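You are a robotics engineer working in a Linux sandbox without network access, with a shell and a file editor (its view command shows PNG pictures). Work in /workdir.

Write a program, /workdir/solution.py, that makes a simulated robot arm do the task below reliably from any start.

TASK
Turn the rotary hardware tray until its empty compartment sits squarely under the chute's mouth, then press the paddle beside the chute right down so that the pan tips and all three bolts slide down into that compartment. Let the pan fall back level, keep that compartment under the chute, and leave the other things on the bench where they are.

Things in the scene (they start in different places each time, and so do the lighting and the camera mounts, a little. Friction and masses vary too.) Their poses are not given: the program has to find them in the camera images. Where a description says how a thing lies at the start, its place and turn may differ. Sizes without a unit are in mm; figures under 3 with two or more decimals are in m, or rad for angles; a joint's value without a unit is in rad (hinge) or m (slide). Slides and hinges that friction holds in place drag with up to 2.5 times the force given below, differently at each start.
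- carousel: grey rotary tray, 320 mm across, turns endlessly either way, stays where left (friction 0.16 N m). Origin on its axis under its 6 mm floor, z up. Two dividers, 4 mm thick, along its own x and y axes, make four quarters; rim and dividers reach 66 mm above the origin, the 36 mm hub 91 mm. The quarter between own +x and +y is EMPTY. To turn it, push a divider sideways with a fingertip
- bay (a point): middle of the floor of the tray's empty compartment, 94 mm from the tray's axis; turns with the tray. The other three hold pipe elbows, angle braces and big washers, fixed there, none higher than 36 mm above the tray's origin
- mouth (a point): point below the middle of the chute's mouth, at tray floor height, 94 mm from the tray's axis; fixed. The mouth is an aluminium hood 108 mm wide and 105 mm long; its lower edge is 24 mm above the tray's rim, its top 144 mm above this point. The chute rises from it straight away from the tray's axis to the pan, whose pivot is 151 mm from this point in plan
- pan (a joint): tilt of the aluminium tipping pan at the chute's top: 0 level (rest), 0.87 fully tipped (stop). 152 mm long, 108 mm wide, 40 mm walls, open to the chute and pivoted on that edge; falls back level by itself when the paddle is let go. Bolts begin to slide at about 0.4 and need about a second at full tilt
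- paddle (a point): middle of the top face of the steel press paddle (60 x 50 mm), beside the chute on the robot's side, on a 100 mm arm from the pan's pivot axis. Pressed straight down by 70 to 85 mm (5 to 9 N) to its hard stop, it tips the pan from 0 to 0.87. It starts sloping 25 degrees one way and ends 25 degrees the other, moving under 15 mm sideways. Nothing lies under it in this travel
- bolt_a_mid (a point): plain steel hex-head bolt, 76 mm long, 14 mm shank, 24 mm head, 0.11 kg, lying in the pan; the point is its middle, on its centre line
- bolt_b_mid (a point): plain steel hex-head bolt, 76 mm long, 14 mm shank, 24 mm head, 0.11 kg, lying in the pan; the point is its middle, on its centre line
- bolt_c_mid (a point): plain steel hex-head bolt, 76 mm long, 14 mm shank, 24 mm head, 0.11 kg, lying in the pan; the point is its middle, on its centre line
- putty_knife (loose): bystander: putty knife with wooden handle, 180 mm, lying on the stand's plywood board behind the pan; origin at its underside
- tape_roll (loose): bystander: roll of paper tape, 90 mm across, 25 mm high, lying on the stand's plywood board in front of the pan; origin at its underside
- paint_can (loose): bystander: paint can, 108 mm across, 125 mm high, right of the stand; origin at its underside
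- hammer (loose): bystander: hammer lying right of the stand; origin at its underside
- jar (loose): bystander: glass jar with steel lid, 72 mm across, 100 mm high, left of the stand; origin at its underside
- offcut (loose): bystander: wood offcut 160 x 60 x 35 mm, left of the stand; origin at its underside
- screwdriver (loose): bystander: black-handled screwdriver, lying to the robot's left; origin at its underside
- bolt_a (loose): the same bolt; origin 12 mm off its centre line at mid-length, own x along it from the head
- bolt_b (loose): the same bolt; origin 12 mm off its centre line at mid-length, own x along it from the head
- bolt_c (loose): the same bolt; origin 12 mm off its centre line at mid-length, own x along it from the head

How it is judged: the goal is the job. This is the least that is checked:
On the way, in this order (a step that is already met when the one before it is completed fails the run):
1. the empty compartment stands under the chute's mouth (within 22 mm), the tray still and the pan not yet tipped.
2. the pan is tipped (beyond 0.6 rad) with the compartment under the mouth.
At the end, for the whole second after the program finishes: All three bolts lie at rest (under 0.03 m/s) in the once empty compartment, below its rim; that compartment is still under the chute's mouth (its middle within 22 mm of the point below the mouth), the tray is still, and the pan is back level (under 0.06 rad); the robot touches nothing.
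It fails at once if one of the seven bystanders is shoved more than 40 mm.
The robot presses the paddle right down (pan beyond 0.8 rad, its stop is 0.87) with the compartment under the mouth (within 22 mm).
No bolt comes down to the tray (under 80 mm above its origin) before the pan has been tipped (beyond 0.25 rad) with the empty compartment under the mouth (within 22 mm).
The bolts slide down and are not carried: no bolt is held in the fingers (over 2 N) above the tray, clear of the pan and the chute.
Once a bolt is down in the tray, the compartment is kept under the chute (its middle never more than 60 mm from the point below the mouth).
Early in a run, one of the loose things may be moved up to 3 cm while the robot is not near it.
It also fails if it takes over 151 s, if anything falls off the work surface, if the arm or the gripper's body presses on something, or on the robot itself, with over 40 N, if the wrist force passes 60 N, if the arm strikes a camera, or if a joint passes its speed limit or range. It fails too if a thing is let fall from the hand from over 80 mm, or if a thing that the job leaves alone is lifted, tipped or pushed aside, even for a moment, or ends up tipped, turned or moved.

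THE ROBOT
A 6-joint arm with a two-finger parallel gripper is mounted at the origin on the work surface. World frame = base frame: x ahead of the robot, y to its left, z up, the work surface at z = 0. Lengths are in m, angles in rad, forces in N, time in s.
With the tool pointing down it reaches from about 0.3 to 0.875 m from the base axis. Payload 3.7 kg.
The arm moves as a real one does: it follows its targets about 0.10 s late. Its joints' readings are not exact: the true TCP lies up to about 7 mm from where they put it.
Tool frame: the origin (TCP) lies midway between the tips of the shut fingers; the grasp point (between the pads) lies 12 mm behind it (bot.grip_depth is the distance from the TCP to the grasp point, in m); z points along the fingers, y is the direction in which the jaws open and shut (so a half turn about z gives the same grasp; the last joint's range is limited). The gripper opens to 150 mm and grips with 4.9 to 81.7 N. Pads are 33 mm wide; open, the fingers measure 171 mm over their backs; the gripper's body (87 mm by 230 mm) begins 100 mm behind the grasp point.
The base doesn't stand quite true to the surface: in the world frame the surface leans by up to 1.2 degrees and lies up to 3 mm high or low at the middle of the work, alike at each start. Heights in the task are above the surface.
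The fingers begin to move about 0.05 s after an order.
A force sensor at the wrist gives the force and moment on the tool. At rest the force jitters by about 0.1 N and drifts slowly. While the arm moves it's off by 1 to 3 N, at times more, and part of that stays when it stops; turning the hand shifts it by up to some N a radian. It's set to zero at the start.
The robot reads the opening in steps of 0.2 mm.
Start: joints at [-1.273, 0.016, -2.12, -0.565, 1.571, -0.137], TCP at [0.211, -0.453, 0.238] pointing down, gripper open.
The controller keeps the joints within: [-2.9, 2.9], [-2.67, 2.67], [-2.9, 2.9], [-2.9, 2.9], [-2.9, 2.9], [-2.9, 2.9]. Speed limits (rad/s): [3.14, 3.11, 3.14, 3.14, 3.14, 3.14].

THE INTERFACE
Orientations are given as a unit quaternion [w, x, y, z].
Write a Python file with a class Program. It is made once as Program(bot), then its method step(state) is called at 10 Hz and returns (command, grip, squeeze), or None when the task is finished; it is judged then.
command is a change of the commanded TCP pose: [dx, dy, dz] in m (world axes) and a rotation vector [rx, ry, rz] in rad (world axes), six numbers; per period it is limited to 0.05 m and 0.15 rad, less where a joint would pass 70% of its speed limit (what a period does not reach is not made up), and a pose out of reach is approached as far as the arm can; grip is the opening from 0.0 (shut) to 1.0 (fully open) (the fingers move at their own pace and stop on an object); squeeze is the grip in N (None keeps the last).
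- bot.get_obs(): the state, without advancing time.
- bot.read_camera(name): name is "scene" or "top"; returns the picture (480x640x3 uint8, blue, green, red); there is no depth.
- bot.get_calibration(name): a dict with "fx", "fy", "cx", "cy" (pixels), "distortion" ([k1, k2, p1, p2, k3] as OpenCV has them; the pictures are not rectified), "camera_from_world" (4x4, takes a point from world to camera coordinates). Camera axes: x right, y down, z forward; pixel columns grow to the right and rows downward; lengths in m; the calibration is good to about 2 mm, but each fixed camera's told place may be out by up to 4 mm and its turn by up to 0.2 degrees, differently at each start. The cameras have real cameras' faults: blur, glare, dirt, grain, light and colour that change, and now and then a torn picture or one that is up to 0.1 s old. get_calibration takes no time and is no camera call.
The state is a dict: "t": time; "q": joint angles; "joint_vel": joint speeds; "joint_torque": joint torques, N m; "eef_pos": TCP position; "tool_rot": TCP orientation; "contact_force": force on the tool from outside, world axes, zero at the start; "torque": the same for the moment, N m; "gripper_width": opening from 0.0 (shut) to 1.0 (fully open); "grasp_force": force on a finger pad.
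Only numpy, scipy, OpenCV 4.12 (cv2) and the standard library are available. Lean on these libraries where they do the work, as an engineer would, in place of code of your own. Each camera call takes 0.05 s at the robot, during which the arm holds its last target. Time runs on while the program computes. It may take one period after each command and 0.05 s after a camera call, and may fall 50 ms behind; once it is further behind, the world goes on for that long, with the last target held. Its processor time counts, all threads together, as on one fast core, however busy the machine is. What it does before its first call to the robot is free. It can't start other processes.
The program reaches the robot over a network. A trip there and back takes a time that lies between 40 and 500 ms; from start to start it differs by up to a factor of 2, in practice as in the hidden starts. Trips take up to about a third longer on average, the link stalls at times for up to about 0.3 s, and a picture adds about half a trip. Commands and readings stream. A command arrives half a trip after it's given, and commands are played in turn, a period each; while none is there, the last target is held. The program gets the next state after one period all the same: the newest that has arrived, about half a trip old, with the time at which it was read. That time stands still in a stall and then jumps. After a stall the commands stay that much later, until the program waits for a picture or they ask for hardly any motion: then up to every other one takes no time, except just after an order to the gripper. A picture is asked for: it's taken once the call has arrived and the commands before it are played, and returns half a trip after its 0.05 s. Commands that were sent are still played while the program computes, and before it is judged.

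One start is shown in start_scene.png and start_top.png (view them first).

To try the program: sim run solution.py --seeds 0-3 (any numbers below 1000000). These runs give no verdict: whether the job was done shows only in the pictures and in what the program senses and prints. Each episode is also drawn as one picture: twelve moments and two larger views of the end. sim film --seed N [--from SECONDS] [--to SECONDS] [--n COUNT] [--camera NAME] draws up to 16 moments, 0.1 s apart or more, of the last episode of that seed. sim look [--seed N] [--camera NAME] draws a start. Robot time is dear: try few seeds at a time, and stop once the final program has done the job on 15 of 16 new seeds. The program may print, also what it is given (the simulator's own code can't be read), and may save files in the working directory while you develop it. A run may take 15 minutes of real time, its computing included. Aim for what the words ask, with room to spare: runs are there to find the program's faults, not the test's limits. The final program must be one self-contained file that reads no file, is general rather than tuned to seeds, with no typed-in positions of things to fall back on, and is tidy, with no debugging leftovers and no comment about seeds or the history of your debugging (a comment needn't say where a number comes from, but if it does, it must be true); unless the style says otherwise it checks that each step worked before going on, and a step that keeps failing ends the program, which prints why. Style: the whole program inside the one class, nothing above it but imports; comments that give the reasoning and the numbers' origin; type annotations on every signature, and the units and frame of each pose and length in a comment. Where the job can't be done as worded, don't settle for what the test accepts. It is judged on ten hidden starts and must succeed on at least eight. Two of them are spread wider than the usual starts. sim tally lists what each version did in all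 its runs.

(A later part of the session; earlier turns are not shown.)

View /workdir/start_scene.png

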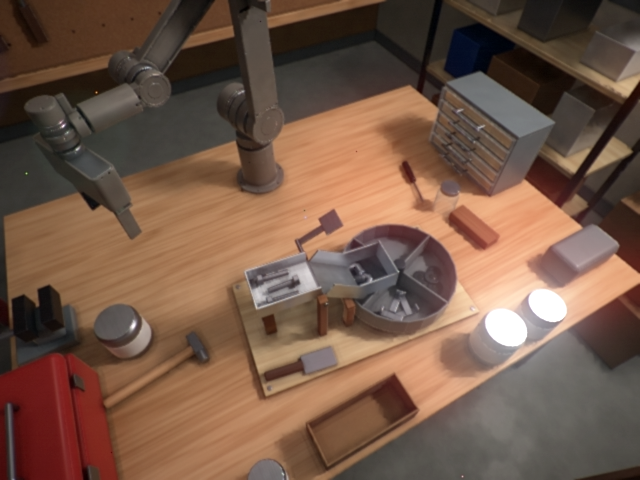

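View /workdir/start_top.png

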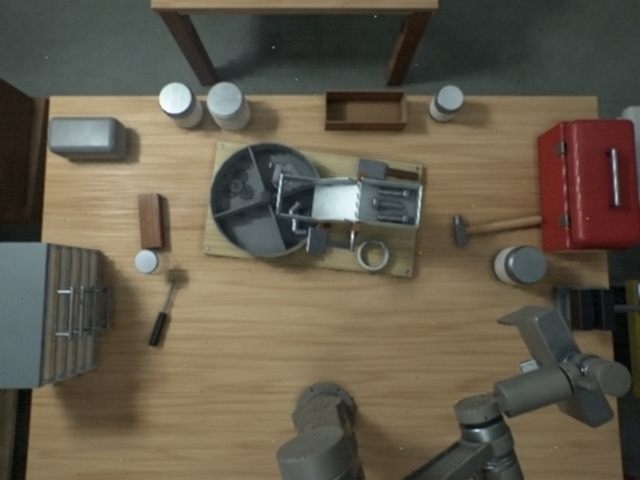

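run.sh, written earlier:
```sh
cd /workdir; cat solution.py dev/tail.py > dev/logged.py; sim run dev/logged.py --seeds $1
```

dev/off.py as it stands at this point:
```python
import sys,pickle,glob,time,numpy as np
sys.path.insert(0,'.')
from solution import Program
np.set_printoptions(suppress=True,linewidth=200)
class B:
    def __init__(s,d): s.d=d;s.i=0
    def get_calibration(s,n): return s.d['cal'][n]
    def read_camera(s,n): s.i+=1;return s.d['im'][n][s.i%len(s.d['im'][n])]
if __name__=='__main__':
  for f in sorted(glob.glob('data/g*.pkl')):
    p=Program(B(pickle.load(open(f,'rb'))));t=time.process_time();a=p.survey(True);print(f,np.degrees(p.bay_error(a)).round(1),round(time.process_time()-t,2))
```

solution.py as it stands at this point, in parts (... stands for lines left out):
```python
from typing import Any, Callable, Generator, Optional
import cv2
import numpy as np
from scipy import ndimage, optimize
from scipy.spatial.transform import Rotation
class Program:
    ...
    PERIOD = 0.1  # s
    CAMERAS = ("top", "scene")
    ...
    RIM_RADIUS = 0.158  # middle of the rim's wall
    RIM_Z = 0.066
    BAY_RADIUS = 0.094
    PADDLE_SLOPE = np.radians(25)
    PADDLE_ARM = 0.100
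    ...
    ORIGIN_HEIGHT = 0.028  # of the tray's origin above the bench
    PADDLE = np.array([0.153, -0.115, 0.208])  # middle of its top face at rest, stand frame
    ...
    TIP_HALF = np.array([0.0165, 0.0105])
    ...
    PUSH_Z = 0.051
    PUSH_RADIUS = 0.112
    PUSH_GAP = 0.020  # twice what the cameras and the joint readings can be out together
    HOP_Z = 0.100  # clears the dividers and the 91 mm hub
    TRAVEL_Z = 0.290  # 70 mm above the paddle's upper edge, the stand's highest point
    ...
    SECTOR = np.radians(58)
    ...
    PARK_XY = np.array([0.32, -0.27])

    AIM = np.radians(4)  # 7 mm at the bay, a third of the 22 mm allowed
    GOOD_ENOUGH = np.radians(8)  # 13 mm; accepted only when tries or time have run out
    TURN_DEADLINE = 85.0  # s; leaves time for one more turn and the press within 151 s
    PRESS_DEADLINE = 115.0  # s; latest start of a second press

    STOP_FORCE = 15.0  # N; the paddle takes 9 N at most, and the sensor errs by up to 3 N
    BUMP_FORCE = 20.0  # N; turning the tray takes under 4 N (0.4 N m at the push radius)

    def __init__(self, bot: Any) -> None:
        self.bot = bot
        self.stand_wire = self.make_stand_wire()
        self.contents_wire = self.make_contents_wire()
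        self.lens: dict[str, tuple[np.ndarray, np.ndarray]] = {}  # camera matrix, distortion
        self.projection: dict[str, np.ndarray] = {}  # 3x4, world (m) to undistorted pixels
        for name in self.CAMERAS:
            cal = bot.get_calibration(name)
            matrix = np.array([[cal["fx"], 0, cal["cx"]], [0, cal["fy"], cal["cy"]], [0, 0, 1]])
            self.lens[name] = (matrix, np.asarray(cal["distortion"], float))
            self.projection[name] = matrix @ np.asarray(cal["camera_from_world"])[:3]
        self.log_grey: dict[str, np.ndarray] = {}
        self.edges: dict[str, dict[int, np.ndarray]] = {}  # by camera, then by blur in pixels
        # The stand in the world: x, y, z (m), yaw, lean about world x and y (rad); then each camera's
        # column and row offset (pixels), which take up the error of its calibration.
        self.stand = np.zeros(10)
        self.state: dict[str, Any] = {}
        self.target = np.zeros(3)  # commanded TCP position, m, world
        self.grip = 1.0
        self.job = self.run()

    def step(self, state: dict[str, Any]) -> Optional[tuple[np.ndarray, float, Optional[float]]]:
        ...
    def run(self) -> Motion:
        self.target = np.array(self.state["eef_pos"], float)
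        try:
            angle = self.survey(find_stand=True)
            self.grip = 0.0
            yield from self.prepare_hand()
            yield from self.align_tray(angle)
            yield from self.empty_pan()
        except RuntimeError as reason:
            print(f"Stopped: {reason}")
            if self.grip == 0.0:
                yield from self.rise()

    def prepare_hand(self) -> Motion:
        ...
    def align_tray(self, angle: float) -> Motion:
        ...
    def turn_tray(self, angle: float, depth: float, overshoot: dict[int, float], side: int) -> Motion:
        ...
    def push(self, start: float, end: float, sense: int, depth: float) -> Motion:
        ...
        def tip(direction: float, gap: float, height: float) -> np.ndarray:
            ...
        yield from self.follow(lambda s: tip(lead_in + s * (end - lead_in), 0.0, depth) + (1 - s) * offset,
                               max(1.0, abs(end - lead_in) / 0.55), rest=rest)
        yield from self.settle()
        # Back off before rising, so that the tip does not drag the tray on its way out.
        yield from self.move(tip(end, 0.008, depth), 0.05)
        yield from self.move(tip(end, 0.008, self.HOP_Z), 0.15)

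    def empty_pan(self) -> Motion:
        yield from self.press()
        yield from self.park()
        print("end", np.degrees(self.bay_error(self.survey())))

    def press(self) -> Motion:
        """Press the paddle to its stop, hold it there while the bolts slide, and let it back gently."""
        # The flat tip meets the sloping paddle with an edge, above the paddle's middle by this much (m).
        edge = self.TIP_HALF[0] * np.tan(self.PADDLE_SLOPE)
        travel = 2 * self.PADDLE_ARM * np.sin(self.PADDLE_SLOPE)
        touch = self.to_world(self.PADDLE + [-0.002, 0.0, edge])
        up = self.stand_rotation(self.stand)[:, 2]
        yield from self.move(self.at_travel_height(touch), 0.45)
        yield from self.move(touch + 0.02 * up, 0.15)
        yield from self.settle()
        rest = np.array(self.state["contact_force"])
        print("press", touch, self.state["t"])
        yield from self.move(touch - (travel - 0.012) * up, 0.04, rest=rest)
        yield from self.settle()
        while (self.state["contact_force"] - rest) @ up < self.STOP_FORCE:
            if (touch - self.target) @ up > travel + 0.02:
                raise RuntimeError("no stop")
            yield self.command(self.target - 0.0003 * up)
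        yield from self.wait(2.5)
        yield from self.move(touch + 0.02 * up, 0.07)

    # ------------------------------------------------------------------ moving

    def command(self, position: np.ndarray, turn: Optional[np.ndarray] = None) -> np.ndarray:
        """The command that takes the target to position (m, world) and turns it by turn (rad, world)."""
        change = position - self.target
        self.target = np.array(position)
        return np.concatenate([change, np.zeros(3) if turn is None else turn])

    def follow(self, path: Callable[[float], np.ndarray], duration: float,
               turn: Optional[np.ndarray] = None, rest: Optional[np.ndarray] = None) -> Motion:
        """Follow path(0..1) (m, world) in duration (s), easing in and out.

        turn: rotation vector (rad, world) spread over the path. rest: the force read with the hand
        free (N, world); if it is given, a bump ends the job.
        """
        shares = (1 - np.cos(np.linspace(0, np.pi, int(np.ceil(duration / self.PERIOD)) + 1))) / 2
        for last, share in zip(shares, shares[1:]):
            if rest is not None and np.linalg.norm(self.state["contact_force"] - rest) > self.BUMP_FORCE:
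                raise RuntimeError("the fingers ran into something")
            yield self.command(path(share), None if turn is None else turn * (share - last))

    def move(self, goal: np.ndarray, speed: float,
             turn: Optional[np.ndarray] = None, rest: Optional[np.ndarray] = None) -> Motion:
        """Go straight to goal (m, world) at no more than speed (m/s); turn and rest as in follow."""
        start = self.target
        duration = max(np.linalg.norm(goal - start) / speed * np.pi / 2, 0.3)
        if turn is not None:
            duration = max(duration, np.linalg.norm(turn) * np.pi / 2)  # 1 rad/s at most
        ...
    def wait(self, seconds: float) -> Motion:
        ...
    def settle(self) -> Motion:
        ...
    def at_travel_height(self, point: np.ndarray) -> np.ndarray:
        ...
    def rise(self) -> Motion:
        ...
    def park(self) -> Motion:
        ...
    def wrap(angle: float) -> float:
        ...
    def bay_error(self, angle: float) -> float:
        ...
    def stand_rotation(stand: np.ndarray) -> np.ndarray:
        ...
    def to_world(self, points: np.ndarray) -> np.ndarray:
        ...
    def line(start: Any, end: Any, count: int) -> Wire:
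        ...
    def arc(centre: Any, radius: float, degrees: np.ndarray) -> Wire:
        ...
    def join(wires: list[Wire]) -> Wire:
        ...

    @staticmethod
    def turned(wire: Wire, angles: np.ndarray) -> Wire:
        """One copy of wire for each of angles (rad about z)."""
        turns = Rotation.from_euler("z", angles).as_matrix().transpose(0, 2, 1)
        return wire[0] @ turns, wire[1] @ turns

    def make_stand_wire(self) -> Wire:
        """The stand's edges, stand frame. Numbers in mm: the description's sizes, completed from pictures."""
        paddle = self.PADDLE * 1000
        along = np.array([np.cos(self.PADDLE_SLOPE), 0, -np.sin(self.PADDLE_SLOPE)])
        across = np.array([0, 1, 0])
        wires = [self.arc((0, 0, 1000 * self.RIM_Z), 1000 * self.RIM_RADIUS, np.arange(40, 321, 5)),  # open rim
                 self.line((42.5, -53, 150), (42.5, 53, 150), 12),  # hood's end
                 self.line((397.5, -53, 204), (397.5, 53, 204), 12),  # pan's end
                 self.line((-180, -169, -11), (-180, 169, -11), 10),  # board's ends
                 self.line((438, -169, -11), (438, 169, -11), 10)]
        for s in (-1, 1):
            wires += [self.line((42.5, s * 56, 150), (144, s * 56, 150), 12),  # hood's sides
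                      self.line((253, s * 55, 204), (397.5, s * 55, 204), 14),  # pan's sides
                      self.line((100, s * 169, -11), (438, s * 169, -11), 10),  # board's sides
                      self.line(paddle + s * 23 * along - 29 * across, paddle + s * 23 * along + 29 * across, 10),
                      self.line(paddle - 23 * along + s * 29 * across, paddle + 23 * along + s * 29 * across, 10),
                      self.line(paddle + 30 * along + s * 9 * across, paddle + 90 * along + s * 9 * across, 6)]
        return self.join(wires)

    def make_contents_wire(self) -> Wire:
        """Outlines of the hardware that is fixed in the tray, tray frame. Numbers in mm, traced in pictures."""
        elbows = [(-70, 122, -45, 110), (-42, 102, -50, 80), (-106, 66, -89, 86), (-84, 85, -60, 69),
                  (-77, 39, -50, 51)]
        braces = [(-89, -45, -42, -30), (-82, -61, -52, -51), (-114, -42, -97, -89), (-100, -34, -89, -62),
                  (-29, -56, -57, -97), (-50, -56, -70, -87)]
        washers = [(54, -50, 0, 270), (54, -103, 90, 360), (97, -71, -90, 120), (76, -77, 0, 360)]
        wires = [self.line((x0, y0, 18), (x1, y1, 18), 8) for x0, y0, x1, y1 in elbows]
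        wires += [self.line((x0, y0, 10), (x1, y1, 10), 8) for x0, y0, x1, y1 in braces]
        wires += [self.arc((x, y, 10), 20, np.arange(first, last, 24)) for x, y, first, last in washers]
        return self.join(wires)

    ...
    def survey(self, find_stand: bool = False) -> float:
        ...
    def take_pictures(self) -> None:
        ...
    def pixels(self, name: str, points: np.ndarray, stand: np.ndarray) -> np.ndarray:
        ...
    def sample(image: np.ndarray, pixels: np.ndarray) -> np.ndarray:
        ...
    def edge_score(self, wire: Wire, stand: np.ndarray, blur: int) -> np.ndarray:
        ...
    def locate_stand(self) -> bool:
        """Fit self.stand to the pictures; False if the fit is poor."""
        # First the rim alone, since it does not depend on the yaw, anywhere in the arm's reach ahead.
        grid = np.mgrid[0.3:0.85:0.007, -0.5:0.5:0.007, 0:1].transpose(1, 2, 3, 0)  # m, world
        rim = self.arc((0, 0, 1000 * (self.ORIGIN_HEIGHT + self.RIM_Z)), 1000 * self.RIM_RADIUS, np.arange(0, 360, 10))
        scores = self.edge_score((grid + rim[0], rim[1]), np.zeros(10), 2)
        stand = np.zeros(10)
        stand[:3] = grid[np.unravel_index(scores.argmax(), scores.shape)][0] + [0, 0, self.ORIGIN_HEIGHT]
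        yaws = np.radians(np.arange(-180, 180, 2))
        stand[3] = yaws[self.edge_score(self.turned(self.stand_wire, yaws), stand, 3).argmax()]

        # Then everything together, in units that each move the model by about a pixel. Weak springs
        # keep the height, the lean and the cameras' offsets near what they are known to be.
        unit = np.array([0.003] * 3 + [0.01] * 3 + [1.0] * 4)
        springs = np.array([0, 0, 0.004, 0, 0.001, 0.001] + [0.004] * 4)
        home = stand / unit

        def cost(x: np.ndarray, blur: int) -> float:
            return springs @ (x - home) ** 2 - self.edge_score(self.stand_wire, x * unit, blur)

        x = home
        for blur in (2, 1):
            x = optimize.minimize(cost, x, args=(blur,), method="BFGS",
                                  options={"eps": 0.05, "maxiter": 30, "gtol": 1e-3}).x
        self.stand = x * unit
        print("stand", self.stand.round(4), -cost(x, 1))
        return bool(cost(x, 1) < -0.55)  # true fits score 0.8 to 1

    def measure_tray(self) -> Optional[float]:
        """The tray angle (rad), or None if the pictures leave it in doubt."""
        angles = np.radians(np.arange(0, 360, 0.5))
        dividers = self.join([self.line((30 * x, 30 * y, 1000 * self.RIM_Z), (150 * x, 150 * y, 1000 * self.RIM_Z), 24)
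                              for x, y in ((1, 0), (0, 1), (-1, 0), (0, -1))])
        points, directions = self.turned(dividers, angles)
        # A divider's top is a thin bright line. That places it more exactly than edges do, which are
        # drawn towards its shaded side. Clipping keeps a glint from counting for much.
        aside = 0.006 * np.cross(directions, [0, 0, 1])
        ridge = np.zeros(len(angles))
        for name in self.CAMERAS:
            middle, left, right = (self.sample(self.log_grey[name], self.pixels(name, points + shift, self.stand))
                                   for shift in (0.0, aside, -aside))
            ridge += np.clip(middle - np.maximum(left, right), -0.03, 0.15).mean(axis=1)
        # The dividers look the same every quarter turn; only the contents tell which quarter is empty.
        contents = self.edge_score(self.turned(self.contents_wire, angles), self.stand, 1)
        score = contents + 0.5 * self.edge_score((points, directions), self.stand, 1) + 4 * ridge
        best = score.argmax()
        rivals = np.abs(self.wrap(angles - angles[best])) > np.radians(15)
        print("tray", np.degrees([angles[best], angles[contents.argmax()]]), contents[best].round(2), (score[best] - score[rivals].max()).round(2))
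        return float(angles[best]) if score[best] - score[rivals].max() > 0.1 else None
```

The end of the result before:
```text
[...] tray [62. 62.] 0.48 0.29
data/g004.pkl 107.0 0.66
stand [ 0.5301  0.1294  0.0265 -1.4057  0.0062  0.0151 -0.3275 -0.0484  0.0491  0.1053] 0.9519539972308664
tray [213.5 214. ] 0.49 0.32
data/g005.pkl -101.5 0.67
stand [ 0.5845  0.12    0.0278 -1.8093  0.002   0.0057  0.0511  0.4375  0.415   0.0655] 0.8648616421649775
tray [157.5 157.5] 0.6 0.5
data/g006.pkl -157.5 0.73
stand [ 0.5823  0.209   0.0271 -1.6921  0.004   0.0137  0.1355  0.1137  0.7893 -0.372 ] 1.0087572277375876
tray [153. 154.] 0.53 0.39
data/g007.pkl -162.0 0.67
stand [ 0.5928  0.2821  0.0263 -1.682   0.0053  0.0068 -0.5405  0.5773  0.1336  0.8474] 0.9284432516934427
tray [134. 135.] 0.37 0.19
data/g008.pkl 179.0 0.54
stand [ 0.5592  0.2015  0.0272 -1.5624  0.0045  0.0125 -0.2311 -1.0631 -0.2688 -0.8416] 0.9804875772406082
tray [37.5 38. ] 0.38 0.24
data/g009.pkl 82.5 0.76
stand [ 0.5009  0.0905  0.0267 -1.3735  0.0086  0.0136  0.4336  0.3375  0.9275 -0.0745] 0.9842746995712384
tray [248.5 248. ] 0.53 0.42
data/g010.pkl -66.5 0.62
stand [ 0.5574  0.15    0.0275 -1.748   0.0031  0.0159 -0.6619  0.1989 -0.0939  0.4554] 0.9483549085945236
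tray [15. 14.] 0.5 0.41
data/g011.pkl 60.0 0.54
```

```bash
cd /workdir; sh dev/run.sh 3; ls pics
```

```text
seed 3: ran (56.09 s, 0.74 s of it while the program computed)
  peaks (forces smoothed over 0.04 s; joint_speed as a share of its limit): {'wrist_N': 51.5, 'joint_speed': 0.36}
  printed:
    stand [ 5.7720e-01  1.0050e-01  2.6000e-02 -1.5232e+00 -9.0000e-04  1.2800e-02
      2.8170e-01  6.8900e-02  2.7040e-01 -6.0400e-02] 0.9367098998335438
    tray [114.5 115.5] 0.46 0.35
    tray [311.  311.5] 0.53 0.45
    Turned the tray: bay 159.5 deg off before, -4.0 now
    press [ 0.47226301 -0.05556924  0.24321606] 33.6333
    tray [312.  311.5] 0.53 0.48
    end -3.000000000000017
    log 0
seed 3 drawn, picture: /workdir/pics/film_13_3.png
1 run
film_13_3.png
look_1.png
```

View /workdir/pics/film_13_3.png

```bash
cd /workdir; cat > dev/pl.py <<'E'
import pickle,sys,numpy as np
np.set_printoptions(suppress=True,linewidth=200,precision=1)
d=pickle.load(open('data/r%03d.pkl'%int(sys.argv[1]),'rb'));a,b=map(float,sys.argv[2:4]);k=int(sys.argv[4]) if len(sys.argv)>4 else 1
for s,t in d['rec'][::k]:
    if a<=s['t']<=b: print('%.2f'%s['t'],t*1000,s['eef_pos']*1000,s['contact_force'],'%.3f'%abs(s['joint_vel']).max(),s['q'][5].round(2))
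E
python3 dev/pl.py 0 33 46; python3 dev/pl.py 0 9 26 4
```

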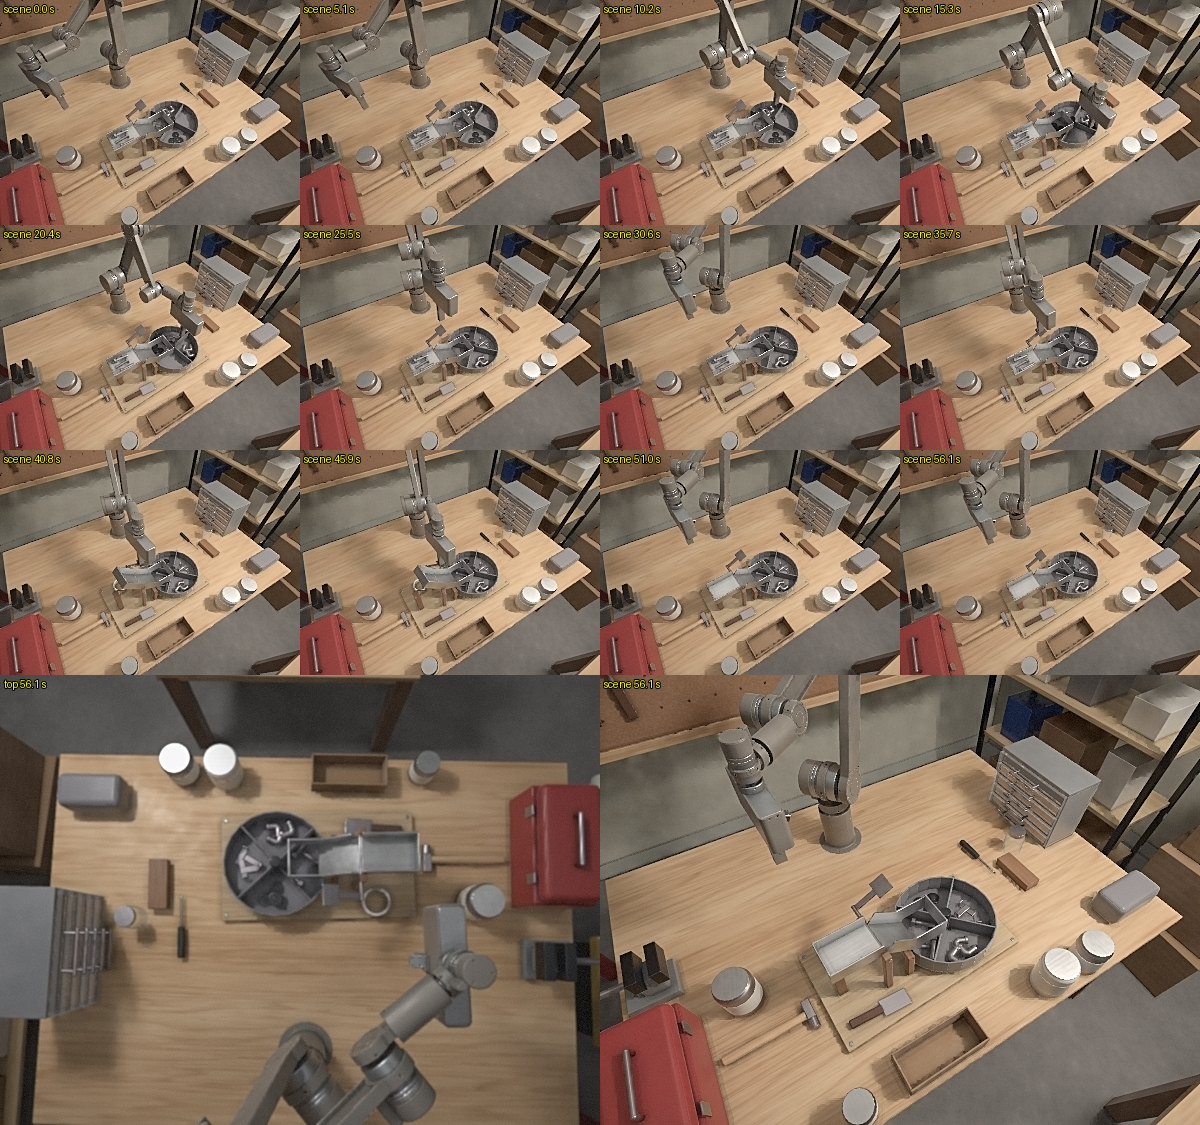

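```text
33.03 [472.5 -55.6 263.2] [473.4 -55.7 313.1] [-0.1 -0.1  0.8] 0.254 1.26
33.10 [472.5 -55.6 263.2] [473.3 -55.9 307.5] [-0.4 -0.5  0.7] 0.346 1.26
33.20 [472.5 -55.6 263.2] [472.7 -56.  294.7] [-1.3  0.1  0.1] 0.436 1.26
33.38 [472.5 -55.6 263.2] [471.9 -55.8 271.9] [-0.1 -0.7 -0.3] 0.345 1.26
33.45 [472.5 -55.6 263.2] [471.5 -55.7 265.7] [ 0.5 -0.6 -0.8] 0.179 1.26
33.53 [472.5 -55.6 263.2] [471.8 -55.8 263.1] [ 0.1 -0.3 -0.3] 0.056 1.26
33.63 [472.5 -55.6 263. ] [472.4 -56.  263.4] [ 0.   0.4 -0.2] 0.007 1.26
33.76 [472.5 -55.6 262.5] [472.4 -56.  263.4] [ 0.1  0.  -0.1] 0.002 1.26
33.87 [472.5 -55.6 261.7] [472.4 -56.  263.4] [-0.  -0.1 -0.3] 0.003 1.26
33.97 [472.5 -55.6 260.6] [472.4 -56.  263.4] [ 0.   0.  -0.3] 0.003 1.26
34.02 [472.5 -55.6 259.1] [472.4 -56.  263.4] [ 0.  -0.1 -0.2] 0.003 1.26
34.03 [472.4 -55.6 257.3] [472.4 -56.1 263.4] [ 0.1  0.  -0.1] 0.002 1.26
34.13 [472.4 -55.6 255.3] [472.5 -56.  263.5] [-0.  -0.  -0.3] 0.005 1.26
34.36 [472.4 -55.6 252.9] [472.8 -55.8 263.7] [ 0.2 -0.1 -0. ] 0.022 1.26
34.46 [472.4 -55.6 250.4] [473.2 -55.9 263.6] [-0.   0.1  0.3] 0.029 1.26
34.56 [472.3 -55.6 247.5] [473.  -55.8 262.4] [ 0.2  0.2 -0.3] 0.035 1.26
34.68 [472.3 -55.6 244.5] [472.7 -55.8 260.7] [-0.1  0.1 -0.1] 0.045 1.26
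34.77 [472.2 -55.6 241.2] [472.7 -55.8 259.6] [-0.2  0.1 -0.2] 0.058 1.26
34.83 [472.2 -55.6 237.8] [472.6 -55.7 258.5] [ 0.2  0.3 -0.1] 0.054 1.26
34.92 [472.1 -55.6 234.2] [472.5 -55.7 256.7] [ 0.3 -0.   0.2] 0.071 1.26
35.08 [472.1 -55.6 230.5] [472.5 -55.7 253.2] [-0.5 -0.  -0.1] 0.091 1.26
35.18 [472.1 -55.6 226.7] [472.4 -55.7 250.6] [-0.1 -0.1 -0.1] 0.103 1.26
35.28 [472.  -55.6 222.8] [472.4 -55.7 247.7] [-0.4  0.3 -0.3] 0.109 1.26
35.39 [472.  -55.6 218.9] [472.3 -55.7 244.4] [0.2 0.3 0.4] 0.118 1.26
35.49 [471.9 -55.6 215. ] [472.3 -55.7 241.2] [-0.  -0.2  0.5] 0.126 1.26
35.58 [471.9 -55.6 211.1] [472.8 -55.7 239.1] [-2.3  2.4  6.7] 0.133 1.26
35.67 [471.8 -55.6 207.2] [473.2 -55.6 236.1] [-0.5  2.6  7.3] 0.138 1.26
35.78 [471.8 -55.6 203.4] [473.4 -55.5 232.3] [-0.4  2.7  7.2] 0.145 1.26
35.88 [471.7 -55.6 199.7] [473.4 -55.4 228.5] [-0.2  3.6  7.2] 0.149 1.26
35.98 [471.7 -55.6 196.1] [473.4 -55.4 225. ] [0.1 3.9 7.6] 0.148 1.26
36.08 [471.6 -55.6 192.7] [473.3 -55.3 221. ] [-0.2  4.3  6.8] 0.149 1.26
36.17 [471.6 -55.6 189.4] [473.2 -55.2 217. ] [0.1 4.6 6.8] 0.151 1.26
36.27 [471.5 -55.6 186.4] [473.1 -55.2 213. ] [0.  4.9 6.7] 0.155 1.26
36.38 [471.5 -55.6 183.6] [473.  -55.1 208.8] [0.2 4.7 5.7] 0.150 1.26
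36.48 [471.5 -55.6 181. ] [472.9 -55.1 205.2] [0.2 4.  5.9] 0.143 1.26
36.58 [471.4 -55.6 178.6] [472.8 -55.  201.4] [-0.1  4.1  4.8] 0.144 1.26
36.68 [471.4 -55.6 176.6] [472.4 -55.3 197.3] [1.3 2.4 3.2] 0.098 1.26
36.78 [471.4 -55.6 174.8] [472.  -55.5 194.1] [0.9 1.8 2.3] 0.128 1.26
36.87 [471.4 -55.6 173.3] [471.8 -55.6 191.2] [0.1 1.5 3.1] 0.131 1.26
36.95 [471.4 -55.6 172.2] [471.6 -55.6 188.5] [0.8 1.  2.6] 0.123 1.26
36.95 [471.3 -55.6 171.4] [471.6 -55.6 188.5] [0.8 1.  2.6] 0.123 1.26
37.17 [471.3 -55.6 170.9] [471.4 -55.8 182.2] [0.5 0.3 2.3] 0.107 1.26
37.27 [471.3 -55.6 170.7] [471.4 -55.9 179.6] [ 0.2 -0.1  2.6] 0.096 1.26
37.38 [471.3 -55.6 170.7] [471.4 -56.1 177.5] [ 0.5 -1.5  2.9] 0.069 1.26
37.46 [471.3 -55.6 170.7] [471.4 -56.2 176.3] [-0.1 -2.2  3.2] 0.066 1.26
37.56 [471.3 -55.6 170.7] [471.4 -56.3 174.8] [-0.2 -2.7  2.8] 0.064 1.26
37.66 [471.3 -55.6 170.7] [471.4 -56.4 173.4] [ 0.1 -3.2  3. ] 0.050 1.26
37.76 [471.3 -55.6 170.7] [471.4 -56.3 172.3] [ 0.2 -3.   2.6] 0.038 1.26
37.83 [471.3 -55.6 170.7] [471.4 -56.2 171.7] [ 0.  -3.1  2.6] 0.028 1.26
37.93 [471.3 -55.6 170.4] [471.4 -56.1 171.2] [ 0.1 -2.7  2.6] 0.016 1.26
38.08 [471.3 -55.6 170.1] [471.4 -56.1 171. ] [-0.2 -2.9  2.6] 0.003 1.26
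38.17 [471.3 -55.6 169.8] [471.4 -56.  171. ] [-0.2 -2.9  2.6] 0.005 1.26
38.23 [471.3 -55.6 169.5] [471.4 -56.  171. ] [-0.3 -3.   2.8] 0.003 1.26
38.33 [471.3 -55.6 169.2] [471.4 -56.  171. ] [-0.3 -3.1  2.4] 0.003 1.26
38.48 [471.3 -55.6 168.9] [471.4 -56.  171. ] [-0.2 -3.1  2.8] 0.001 1.26
38.57 [471.3 -55.6 168.6] [471.4 -56.  171. ] [-0.3 -3.3  2.8] 0.010 1.26
38.67 [471.3 -55.6 168.3] [471.4 -55.9 170.7] [-0.2 -2.9  2.9] 0.013 1.26
38.75 [471.3 -55.6 168. ] [471.4 -55.9 170.4] [-0.  -2.8  2.5] 0.013 1.26
38.85 [471.3 -55.6 167.7] [471.4 -55.9 170.1] [ 0.1 -3.   2.6] 0.009 1.26
38.92 [471.3 -55.6 167.4] [471.4 -55.9 169.8] [-0.2 -3.   2.7] 0.011 1.26
38.98 [471.3 -55.6 167.1] [471.4 -55.9 169.7] [-0.1 -2.9  2.9] 0.013 1.26
39.08 [471.3 -55.6 166.8] [471.4 -55.9 169.4] [-0.  -3.2  3. ] 0.012 1.26
39.23 [471.3 -55.6 166.5] [471.4 -55.8 168.9] [ 0.3 -2.8  2.8] 0.014 1.26
39.33 [471.3 -55.6 166.2] [471.4 -55.8 168.6] [ 0.2 -2.8  2.9] 0.012 1.26
39.42 [471.3 -55.6 165.9] [471.4 -55.8 168.3] [ 0.  -3.   3.1] 0.014 1.26
39.58 [471.3 -55.6 165.6] [471.4 -55.8 167.9] [ 0.2 -2.8  3. ] 0.007 1.26
39.68 [471.3 -55.6 165.3] [471.4 -55.8 167.6] [-0.1 -2.8  3.4] 0.015 1.26
39.71 [471.3 -55.6 165. ] [471.4 -55.8 167.5] [-0.2 -3.   3. ] 0.016 1.26
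39.81 [471.3 -55.6 164.7] [471.4 -55.8 167.2] [-0.3 -3.   3.1] 0.011 1.26
39.98 [471.3 -55.6 164.4] [471.4 -55.8 166.7] [ 0.1 -3.   2.9] 0.009 1.26
40.08 [471.2 -55.6 164.1] [471.4 -55.8 166.4] [ 0.1 -2.9  2.9] 0.013 1.26
40.18 [471.2 -55.6 163.8] [471.3 -55.8 166.1] [-0.  -3.2  2.9] 0.013 1.26
40.28 [471.2 -55.6 163.5] [471.3 -55.9 165.8] [-0.2 -3.3  3.2] 0.012 1.26
40.38 [471.2 -55.6 163.2] [471.3 -55.9 165.5] [ 0.  -2.9  2.7] 0.013 1.26
40.44 [471.2 -55.6 162.9] [471.3 -55.9 165.3] [ 0.4 -3.   2.8] 0.012 1.26
40.52 [471.2 -55.6 162.6] [471.3 -55.9 165.1] [ 0.  -3.1  2.8] 0.013 1.26
40.62 [471.2 -55.6 162.3] [471.3 -55.9 164.8] [-0.1 -3.3  2.9] 0.013 1.26
40.77 [471.2 -55.6 162. ] [471.3 -55.9 164.3] [ 0.2 -2.9  2.9] 0.011 1.26
40.85 [471.2 -55.6 161.7] [471.3 -55.8 164.1] [ 0.3 -2.5  3. ] 0.013 1.26
40.95 [471.2 -55.6 161.4] [471.2 -55.6 163.7] [ 0.6 -2.2  2.8] 0.016 1.26
41.08 [471.2 -55.6 161.1] [471.2 -55.6 163.3] [-0.1 -2.   2.8] 0.015 1.26
41.17 [471.2 -55.6 160.8] [471.2 -55.5 163. ] [ 0.5 -1.1  2.1] 0.010 1.26
41.27 [471.2 -55.6 160.5] [471.2 -55.5 162.6] [ 0.  -1.1  2.4] 0.012 1.26
41.38 [471.2 -55.6 160.2] [471.2 -55.5 162.4] [ 0.1 -1.   2.3] 0.011 1.26
41.48 [471.2 -55.6 159.9] [471.2 -55.5 162.1] [-0.2 -1.1  2.1] 0.014 1.26
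41.58 [471.2 -55.6 159.6] [471.2 -55.6 161.8] [-0.  -0.7  2.4] 0.011 1.26
41.63 [471.2 -55.6 159.3] [471.2 -55.6 161.7] [-0.4 -0.9  2.2] 0.010 1.26
41.73 [471.2 -55.6 159. ] [471.2 -55.6 161.4] [-0.3 -1.   1.9] 0.015 1.26
41.88 [471.2 -55.6 158.7] [471.2 -55.7 161. ] [-0.3 -1.2  2.2] 0.011 1.26
41.98 [471.2 -55.6 158.4] [471.2 -55.7 160.7] [-0.1 -0.8  2.2] 0.012 1.26
42.08 [471.2 -55.6 158.1] [471.3 -55.7 160.4] [-0.3 -1.   2.1] 0.012 1.26
42.14 [471.2 -55.6 157.8] [471.3 -55.7 160.2] [-0.2 -0.7  1.9] 0.015 1.26
42.16 [471.2 -55.6 157.5] [471.3 -55.7 160.2] [-0.1 -0.9  2.2] 0.012 1.26
42.26 [471.2 -55.7 157.2] [471.3 -55.7 159.9] [-0.2 -1.3  2.2] 0.013 1.26
42.48 [471.2 -55.7 156.9] [471.4 -55.7 159.3] [-1.4 -0.4  4.7] 0.010 1.26
42.58 [471.2 -55.7 156.6] [471.4 -55.8 159.2] [-3.5  0.2  7.2] 0.010 1.26
42.67 [471.1 -55.7 156.3] [471.5 -55.8 159.1] [-5.7  1.  10.8] 0.014 1.26
42.78 [471.1 -55.7 156. ] [471.6 -55.8 159. ] [-8.6  2.  14.2] 0.016 1.26
42.88 [471.1 -55.7 156. ] [471.6 -55.8 158.9] [-11.3   3.   18. ] 0.012 1.26
42.98 [471.1 -55.7 156. ] [471.7 -55.9 158.9] [-14.4   3.9  21.8] 0.009 1.26
43.08 [471.1 -55.7 156. ] [471.7 -55.9 158.8] [-17.5   5.1  25.8] 0.014 1.26
43.16 [471.1 -55.7 156. ] [471.7 -55.9 158.7] [-19.8   5.8  29.1] 0.009 1.26
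43.26 [471.1 -55.7 156. ] [471.8 -55.9 158.7] [-22.9   7.   33. ] 0.012 1.26
43.27 [471.1 -55.7 156. ] [471.8 -55.9 158.6] [-23.4   6.9  34. ] 0.013 1.26
43.37 [471.1 -55.7 156. ] [471.8 -55.9 158.6] [-26.7   8.   37.7] 0.016 1.26
43.47 [471.1 -55.7 156. ] [471.8 -55.9 158.5] [-29.5   9.   41.4] 0.008 1.26
43.67 [471.1 -55.7 156. ] [471.8 -55.9 158.5] [-29.4   9.2  41.1] 0.004 1.26
43.77 [471.1 -55.7 156. ] [471.8 -55.9 158.5] [-29.5   9.   41.3] 0.002 1.26
43.88 [471.1 -55.7 156. ] [471.8 -55.9 158.5] [-29.6   9.2  41.1] 0.003 1.26
43.98 [471.1 -55.7 156. ] [471.8 -55.9 158.5] [-29.6   9.2  41.3] 0.004 1.26
44.08 [471.1 -55.7 156. ] [471.8 -55.9 158.5] [-29.5   8.8  41.2] 0.003 1.26
44.18 [471.1 -55.7 156. ] [471.8 -55.9 158.5] [-29.5   9.   41.2] 0.003 1.26
44.25 [471.1 -55.7 156. ] [471.8 -55.9 158.5] [-29.7   9.1  41.2] 0.003 1.26
44.35 [471.1 -55.7 156. ] [471.8 -55.9 158.5] [-29.5   9.1  41.1] 0.004 1.26
44.48 [471.1 -55.7 156. ] [471.8 -55.9 158.5] [-29.5   8.8  41.3] 0.002 1.26
44.58 [471.1 -55.7 156. ] [471.8 -55.9 158.5] [-29.6   9.   41.2] 0.002 1.26
44.62 [471.1 -55.7 156. ] [471.8 -55.9 158.5] [-29.4   9.3  41.3] 0.003 1.26
44.73 [471.1 -55.7 156. ] [471.8 -55.9 158.5] [-29.5   8.9  41.2] 0.003 1.26
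44.86 [471.1 -55.7 156. ] [471.8 -55.9 158.5] [-29.4   9.1  41. ] 0.004 1.26
44.96 [471.1 -55.7 156. ] [471.8 -55.9 158.5] [-29.8   9.1  41.1] 0.003 1.26
45.08 [471.1 -55.7 156. ] [471.8 -55.9 158.5] [-29.6   9.   41.3] 0.003 1.26
45.17 [471.1 -55.7 156. ] [471.8 -55.9 158.5] [-29.6   9.   41.2] 0.003 1.26
45.21 [471.1 -55.7 156. ] [471.8 -55.9 158.5] [-29.5   9.1  41.2] 0.003 1.26
45.31 [471.1 -55.7 156. ] [471.8 -55.9 158.5] [-29.5   8.9  41.2] 0.003 1.26
45.43 [471.2 -55.7 156.4] [471.8 -55.9 158.5] [-29.7   9.   41.2] 0.003 1.26
45.53 [471.2 -55.6 157.7] [471.8 -55.9 158.5] [-29.7   9.1  41.2] 0.006 1.26
45.67 [471.2 -55.6 159.8] [471.8 -55.9 158.5] [-29.4   8.9  41.2] 0.003 1.26
45.73 [471.2 -55.6 162.6] [471.8 -55.9 158.5] [-29.5   8.8  41.1] 0.004 1.26
45.83 [471.3 -55.6 166.2] [471.8 -55.9 158.5] [-29.5   9.   41.1] 0.005 1.26
45.98 [471.3 -55.6 170.5] [471.8 -55.9 158.5] [-29.6   8.9  41.2] 0.002 1.26
9.32 [493.1 182.6 127. ] [493.3 182.3 197.3] [-0.8 -1.9 -0.3] 0.986 1.75
9.72 [493.1 182.6 127. ] [491.8 182.  126.6] [-0.2 -0.3 -0.9] 0.096 1.75
10.12 [492.9 182.6 116.4] [493.  182.2 127.3] [-0.2 -0.1 -0.4] 0.004 1.75
10.47 [492.6 182.6  93.8] [493.6 182.4 127.8] [-0.5 -0.2 -0.3] 0.028 1.75
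10.88 [492.4 182.6  78.7] [493.2 182.3 113.9] [-0.  -0.  -0.6] 0.194 1.75
11.30 [495.8 185.9  78. ] [492.5 182.4  90. ] [-0.3 -0.3 -1. ] 0.186 1.75
11.70 [512.  198.4  77.8] [492.4 182.4  78.3] [-0.1 -0.2 -0.2] 0.024 1.75
12.12 [543.2 212.1  77.3] [498.7 188.3  78.4] [-0.1 -0.1  0.1] 0.124 1.76
12.47 [579.  216.3  76.9] [514.5 199.4  77.8] [-1.3 -2.4 -0.7] 0.223 1.77
12.88 [612.4 210.3  76.5] [544.8 212.3  77.5] [-1.6 -1.9 -0.3] 0.310 1.78
13.29 [639.1 197.2  76.1] [581.4 216.4  76.8] [-3.6 -2.8 -0.5] 0.254 1.77
13.72 [654.3 185.3  75.9] [617.4 208.4  76.6] [-3.1 -0.8 -0.8] 0.209 1.74
14.12 [657.6 182.1  75.9] [642.  195.2  76.4] [-3.2  0.3 -0.3] 0.131 1.72
14.47 [657.6 182.1  75.9] [654.6 185.1  76.2] [-1.9  0.1 -0.3] 0.054 1.7
14.82 [653.  188.7  76. ] [657.6 182.   76.2] [-2.1  0.6 -0.1] 0.003 1.69
15.28 [653.5 188.7 112.7] [657.6 182.   76.2] [-2.2  0.3 -0.2] 0.006 1.69
15.67 [637.3 186.9 125.2] [653.  188.2  76.1] [ 0.6  0.5 -0.3] 0.048 1.7
16.11 [541.3 176.5 126.4] [654.4 188.8 119.6] [-0.6  0.1 -1.2] 0.228 1.7
16.49 [482.1 170.1 127.2] [629.9 185.5 124.2] [ 0.5 -0.3 -0.9] 0.598 1.71
16.82 [482.1 170.1 127.2] [550.6 177.  125.5] [ 0.2 -0.3 -0.5] 0.791 1.72
17.27 [482.1 170.1 126.5] [482.  169.7 127.3] [-0.1 -0.4 -0.6] 0.020 1.73
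17.64 [481.9 170.1 111.4] [482.3 169.8 127.6] [ 0.1  0.2 -0.3] 0.002 1.73
18.12 [481.6 170.1  88.8] [482.6 170.  126. ] [-0.2 -0.2  0.1] 0.082 1.73
18.52 [481.4 170.   78.2] [481.8 169.9 107.7] [1.  0.4 0.4] 0.225 1.73
18.86 [487.  177.   78.1] [481.6 169.9  89.9] [-0.   0.4 -0.1] 0.191 1.73
19.32 [505.9 194.1  77.8] [481.4 170.   78.3] [ 0.1 -0.3  0. ] 0.007 1.73
19.66 [540.3 210.7  77.4] [486.8 176.3  78.6] [-0.1 -0.2  0.3] 0.114 1.74
20.12 [577.8 215.6  76.9] [508.8 195.4  77.8] [-1.2 -3.7 -1.2] 0.256 1.77
20.49 [609.  210.6  76.5] [541.9 210.8  77.4] [-2.1 -2.4  0.9] 0.332 1.78
20.90 [630.2 201.9  76.2] [579.2 215.8  76.8] [-2.7 -1.6  0.2] 0.248 1.77
21.29 [637.5 197.6  76.2] [610.  210.3  76.7] [-2.7 -0.7 -0.2] 0.186 1.75
21.66 [637.5 197.6  76.2] [629.5 202.2  76.5] [-2.5 -0.4  0. ] 0.104 1.73
22.11 [633.1 201.7  76.2] [637.5 197.6  76.4] [-1.6 -0.3 -0. ] 0.002 1.72
22.48 [631.9 203.  100.7] [637.5 197.6  76.4] [-2.   0.2 -0. ] 0.004 1.72
22.77 [632.3 203.1 131. ] [633.8 200.2  75.5] [ 0.4  0.5 -0.5] 0.067 1.73
23.30 [632.3 203.1 237.2] [632.9 203.  116.4] [ 1.3  0.1 -0.2] 0.264 1.73
23.73 [632.3 203.1 316. ] [630.6 202.5 156.1] [ 0.4  0.  -1.7] 0.666 1.73
24.13 [602.4 157.9 316. ] [630.9 202.6 250. ] [-0.7  0.4  0.6] 0.842 1.73
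24.45 [524.4  39.6 316. ] [633.  203.1 315.6] [ 0.2 -0.6  1. ] 0.140 1.73
24.87 [ 427.9 -106.6  316. ] [602.8 160.1 314.2] [1.2 0.6 0.5] 0.569 1.67
25.26 [ 349.8 -224.8  316. ] [528.   46.7 314.6] [ 1.6 -0.7 -0.6] 0.678 1.48
25.66 [ 320. -270.  316.] [432.7 -99.  315.7] [ 1.4 -0.7  0.6] 0.950 1.14
```

```bash
cd /workdir; cat > dev/end.py <<'E'
import pickle,sys,numpy as np,cv2
from off import *
rows=[]
for k in sys.argv[1:]:
    d=pickle.load(open('data/r%03d.pkl'%int(k),'rb'));p=Program(B(d));o=[]
    for n in('top','scene'):
        im=np.median([i for m,i in d['pics'] if m==n][-3:],0).astype('f4');im=cv2.undistort(im,*p.lens[n])
        c=p.pixels(n,np.array([.13,0,.1]),d['stand']);x,y=int(c.real)-125,int(c.imag)-75
        im=im[y:y+150,x:x+250];im=255*(im/np.percentile(im,99.5)).clip(0,1)**.75
        f=3.2 if len(sys.argv)<5 else 2
        o.append(cv2.resize(im.astype('u1'),None,fx=f,fy=f,interpolation=cv2.INTER_CUBIC))
    r=np.hstack(o);cv2.putText(r,k,(5,25),0,.9,(0,0,255),2);rows.append(r)
if len(rows)>3:
    rows+=[rows[0]*0]*(len(rows)%2);rows=[np.hstack(rows[i:i+2]) for i in range(0,len(rows),2)]
cv2.imwrite('dev/end.png',np.vstack(rows))
E
python3 dev/end.py 0; sim film --seed 3 --from 35.8 --to 38.8 --n 16 --camera scene
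```

View /workdir/dev/end.png

```text
picture: /workdir/pics/part_0_3.png
```

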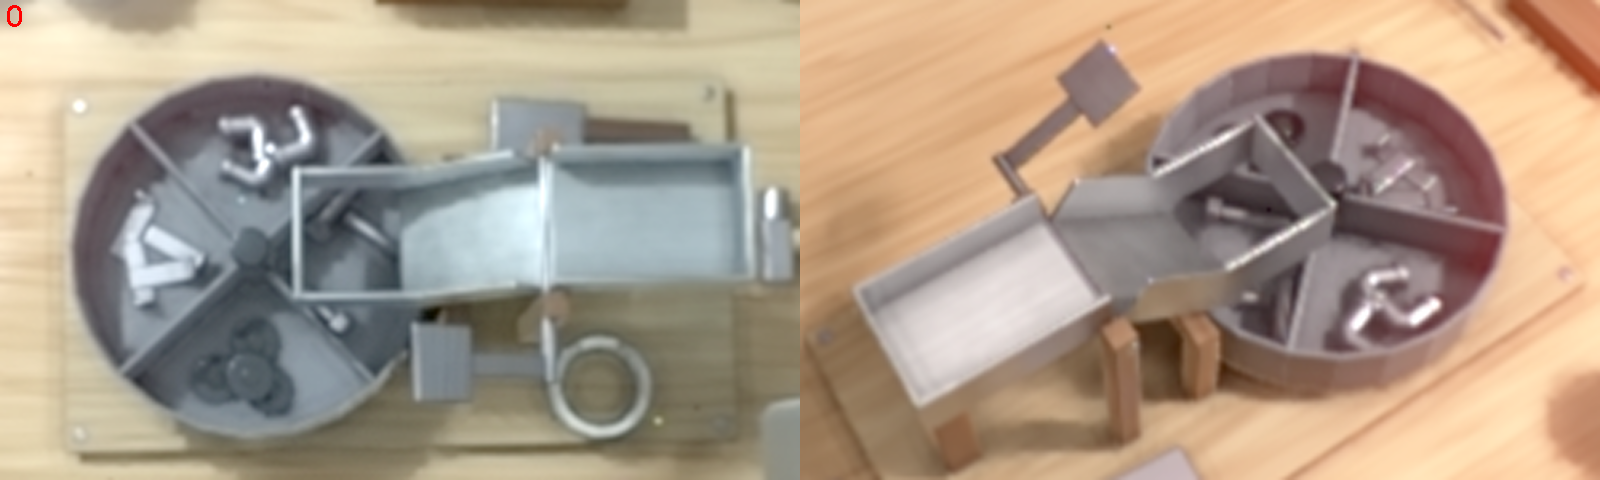

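```bash
cd /workdir; python3 - <<'E'
s=open('solution.py').read()
a=s.index('    def empty_pan');b=s.index('    # ------------------------------------------------------------------ moving')
s=s[:a]+'''    def empty_pan(self) -> Motion:
        """Press and look until the pan is level and empty, with the bay still under the mouth."""
        full = self.bolt_contrast_at_start
        for _ in range(2):
            yield from self.press()
            yield from self.park()
            angle = self.survey()
            if self.edge_score(self.pan_wire, self.stand, 1) < 0.5:
                raise RuntimeError("the pan did not fall back level")
            emptied = self.bolt_contrast() < 0.4 * full
            print("dbg", self.edge_score(self.pan_wire, self.stand, 1), self.bolt_contrast(), full, np.degrees(self.bay_error(angle)))
            if abs(self.bay_error(angle)) > self.GOOD_ENOUGH:  # falling bolts may nudge the tray
                yield from self.align_tray(angle)
            if emptied:
                print("Done: the pan is empty and level, and the compartment is under the chute")
                return
            if self.state["t"] > self.PRESS_DEADLINE:
                break
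        raise RuntimeError("a bolt still seems to lie in the pan")

    def press(self) -> Motion:
        """Press the paddle to its stop, hold it there while the bolts slide, and let it back gently."""
        # The flat tip meets the sloping paddle with an edge, above the paddle's middle by this much (m).
        edge = self.TIP_HALF[0] * np.tan(self.PADDLE_SLOPE)
        travel = 2 * self.PADDLE_ARM * np.sin(self.PADDLE_SLOPE)  # m
        # The paddle swings out towards stand -x on its way down, so the tip is set 2 mm that way.
        touch = self.to_world(self.PADDLE + [-0.002, 0.0, edge])  # m, world
        up = self.stand_rotation(self.stand)[:, 2]
        yield from self.move(self.at_travel_height(touch), 0.45)
        yield from self.move(touch + 0.02 * up, 0.15)
        yield from self.settle()
        rest = np.array(self.state["contact_force"])
        yield from self.move(touch - (travel - self.STOP_DOUBT) * up, 0.04, rest=rest)
        yield from self.settle()

        # The force reading can be a second late, far too late to halt a steady descent on a hard stop.
        # So the target may only lead the last position reading by a little, which caps the force.
        sag = np.clip((self.state["eef_pos"] - self.target) @ up, 0.0, 0.0006)  # m, under the paddle's load
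        deadline = self.state["t"] + 35.0
        while (self.state["contact_force"] - rest) @ up < self.STOP_FORCE:
            if (touch - self.target) @ up > travel + self.STOP_DOUBT or self.state["t"] > deadline:
                raise RuntimeError("the paddle's stop was not felt")
            room = self.MAX_LEAD + sag - (self.state["eef_pos"] - self.target) @ up
            yield self.command(self.target - np.clip(room, 0.0, 0.0004) * up)
        print("dbg stop", 1000 * ((touch - self.state["eef_pos"]) @ up - travel), self.state["t"])
        yield from self.wait(1.5)  # the bolts need about a second at full tilt
        yield from self.move(touch + 0.02 * up, 0.07)

'''+s[b:]
s=s.replace('''    BUMP_FORCE''','''    STOP_DOUBT = 0.013  # m; how far the stop may be from where it is expected: joints 7 mm, cameras 6 mm
    MAX_LEAD = 0.0013  # m; the arm was measured to be about 20 N/mm stiff on the stop, so about 26 N
    BUMP_FORCE''').replace("STOP_FORCE = 15.0","STOP_FORCE = 13.0")
s=s.replace('''        self.stand_wire = self.make_stand_wire()
''','''        self.pan_wire = self.make_pan_wire()
        self.stand_wire = self.join([self.make_frame_wire(), self.pan_wire])
''')
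s=s.replace('''            self.grip = 0.0
''','''            self.bolt_contrast_at_start = self.bolt_contrast()
            self.grip = 0.0
''')
s=s.replace('''        self.state: dict''','''        self.bolt_contrast_at_start = 0.0
        self.state: dict''')
a=s.index('    def make_stand_wire');b=s.index('    def make_contents_wire')
s=s[:a]+'''    def make_frame_wire(self) -> Wire:
        """Edges that never move, stand frame. Numbers in mm: the description's, refined in pictures."""
        wires = [self.arc((0, 0, 1000 * self.RIM_Z), 1000 * self.RIM_RADIUS, np.arange(40, 321, 5)),  # open rim
                 self.line((42.5, -53, 150), (42.5, 53, 150), 12),  # hood's end
                 self.line((-180, -169, -11), (-180, 169, -11), 10),  # board's ends
                 self.line((438, -169, -11), (438, 169, -11), 10)]
        for s in (-1, 1):
            wires += [self.line((42.5, s * 56, 150), (144, s * 56, 150), 12),  # hood's sides
                      self.line((100, s * 169, -11), (438, s * 169, -11), 10)]  # board's sides
        return self.join(wires)

    def make_pan_wire(self) -> Wire:
        """Edges of the level pan, the paddle and its arm, stand frame. Numbers in mm, as for the frame."""
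        paddle = self.PADDLE * 1000
        along = np.array([np.cos(self.PADDLE_SLOPE), 0, -np.sin(self.PADDLE_SLOPE)])
        across = np.array([0, 1, 0])
        wires = [self.line((397.5, -53, 204), (397.5, 53, 204), 12)]
        for s in (-1, 1):
            wires += [self.line((253, s * 55, 204), (397.5, s * 55, 204), 14),
                      self.line(paddle + s * 23 * along - 29 * across, paddle + s * 23 * along + 29 * across, 10),
                      self.line(paddle - 23 * along + s * 29 * across, paddle + 23 * along + s * 29 * across, 10),
                      self.line(paddle + 30 * along + s * 9 * across, paddle + 90 * along + s * 9 * across, 6)]
        return self.join(wires)

'''+s[b:]
s+='''
    def bolt_contrast(self) -> float:
        """Contrast of the strongest bolt-sized streak, bright or dark, in the level pan, seen from above."""
        # The floor at a shank's height on a 2 mm grid, short of the walls (m, stand frame).
        floor = np.mgrid[0.265:0.385:0.002, -0.040:0.041:0.002, 0.174:0.175].transpose(1, 2, 3, 0)[:, :, 0]
        picture = self.sample(self.log_grey["top"], self.pixels("top", floor, self.stand))
        picture = ndimage.uniform_filter1d(picture, 15, axis=0)  # bolts lie lengthwise in the pan
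        # A streak differs from both its sides (8 mm away) in the same sense; a shadow's edge does not.
        left, right = picture[:, 4:-4] - picture[:, :-8], picture[:, 4:-4] - picture[:, 8:]
        return float(np.maximum(np.minimum(left, right), -np.maximum(left, right)).max())
'''
s=s.replace('print("stand", self.stand.round(4), -cost(x, 1))','print("dbg stand", self.stand[:4].round(3), round(-cost(x, 1), 2))').replace('print("tray"','print("dbg tray"')
open('solution.py','w').write(s)
E
sed -i 's/round(time.process_time()-t,2))/round(p.bolt_contrast(),3),p.edge_score(p.pan_wire,p.stand,1).round(2))/' dev/off.py; python3 dev/off.py | grep data; sh dev/run.sh 8; sh dev/run.sh 10-11
```

```text
data/g000.pkl -79.0 0.316 0.87
data/g001.pkl -85.5 0.355 0.95
data/g002.pkl 56.0 0.465 0.85
data/g003.pkl 159.5 0.655 0.94
data/g004.pkl 107.0 0.523 0.97
data/g005.pkl -101.5 0.351 0.9
data/g006.pkl -157.5 0.699 0.9
data/g007.pkl -162.0 0.592 0.98
data/g008.pkl 179.0 0.399 0.98
data/g009.pkl 82.5 0.38 0.9
data/g010.pkl -66.5 0.248 0.94
data/g011.pkl 60.0 0.477 0.97
seed 8: ran (55.23 s, 0.72 s of it while the program computed)
  peaks (forces smoothed over 0.04 s; joint_speed as a share of its limit): {'wrist_N': 20.99, 'joint_speed': 0.42}
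  printed:
    dbg stand [ 0.593  0.282  0.026 -1.682] 0.93
    dbg tray [134. 135.] 0.37 0.19
    dbg tray [311.  310.5] 0.5 0.41
    Turned the tray: bay 179.0 deg off before, -4.0 now
    dbg stop -1.0846884315047904 43.7917
    dbg tray [311. 311.] 0.5 0.41
    dbg 0.8435316061007095 0.017931461334228516 0.400540828704834 -3.9999999999999547
    Done: the pan is empty and level, and the compartment is under the chute
    log 1
seed 8 drawn, picture: /workdir/pics/film_14_8.png
1 run
seed 10: ran (49.67 s, 0.7 s of it while the program computed)
  peaks (forces smoothed over 0.04 s; joint_speed as a share of its limit): {'wrist_N': 30.68, 'joint_speed': 0.4}
  printed:
    dbg stand [ 0.501  0.09   0.027 -1.373] 0.98
    dbg tray [248. 248.] 0.54 0.43
    dbg tray [314. 314.] 0.49 0.39
    Turned the tray: bay -67.0 deg off before, -1.0 now
    dbg stop -2.0467045692477983 37.2333
    dbg tray [314. 314.] 0.49 0.39
    dbg 0.976461346500366 0.021950721740722656 0.25163936614990234 -0.9999999999999378
    Done: the pan is empty and level, and the compartment is under the chute
    log 3
seed 11: ran (49.64 s, 0.68 s of it while the program computed)
  peaks (forces smoothed over 0.04 s; joint_speed as a share of its limit): {'wrist_N': 28.38, 'joint_speed': 0.46}
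  printed:
    dbg stand [ 0.557  0.15   0.027 -1.749] 0.95
    dbg tray [15.5 14. ] 0.48 0.39
    dbg tray [313. 313.] 0.56 0.48
    Turned the tray: bay 60.5 deg off before, -2.0 now
    dbg stop 0.38748126287853346 37.7583
    dbg tray [313. 313.] 0.56 0.44
    dbg 0.8994386497701106 0.017766952514648438 0.18823528289794922 -1.9999999999999774
    Done: the pan is empty and level, and the compartment is under the chute
    log 2
seed 10 drawn, picture: /workdir/pics/film_16_10.png
seed 11 drawn, picture: /workdir/pics/film_16_11.png
2 run
```

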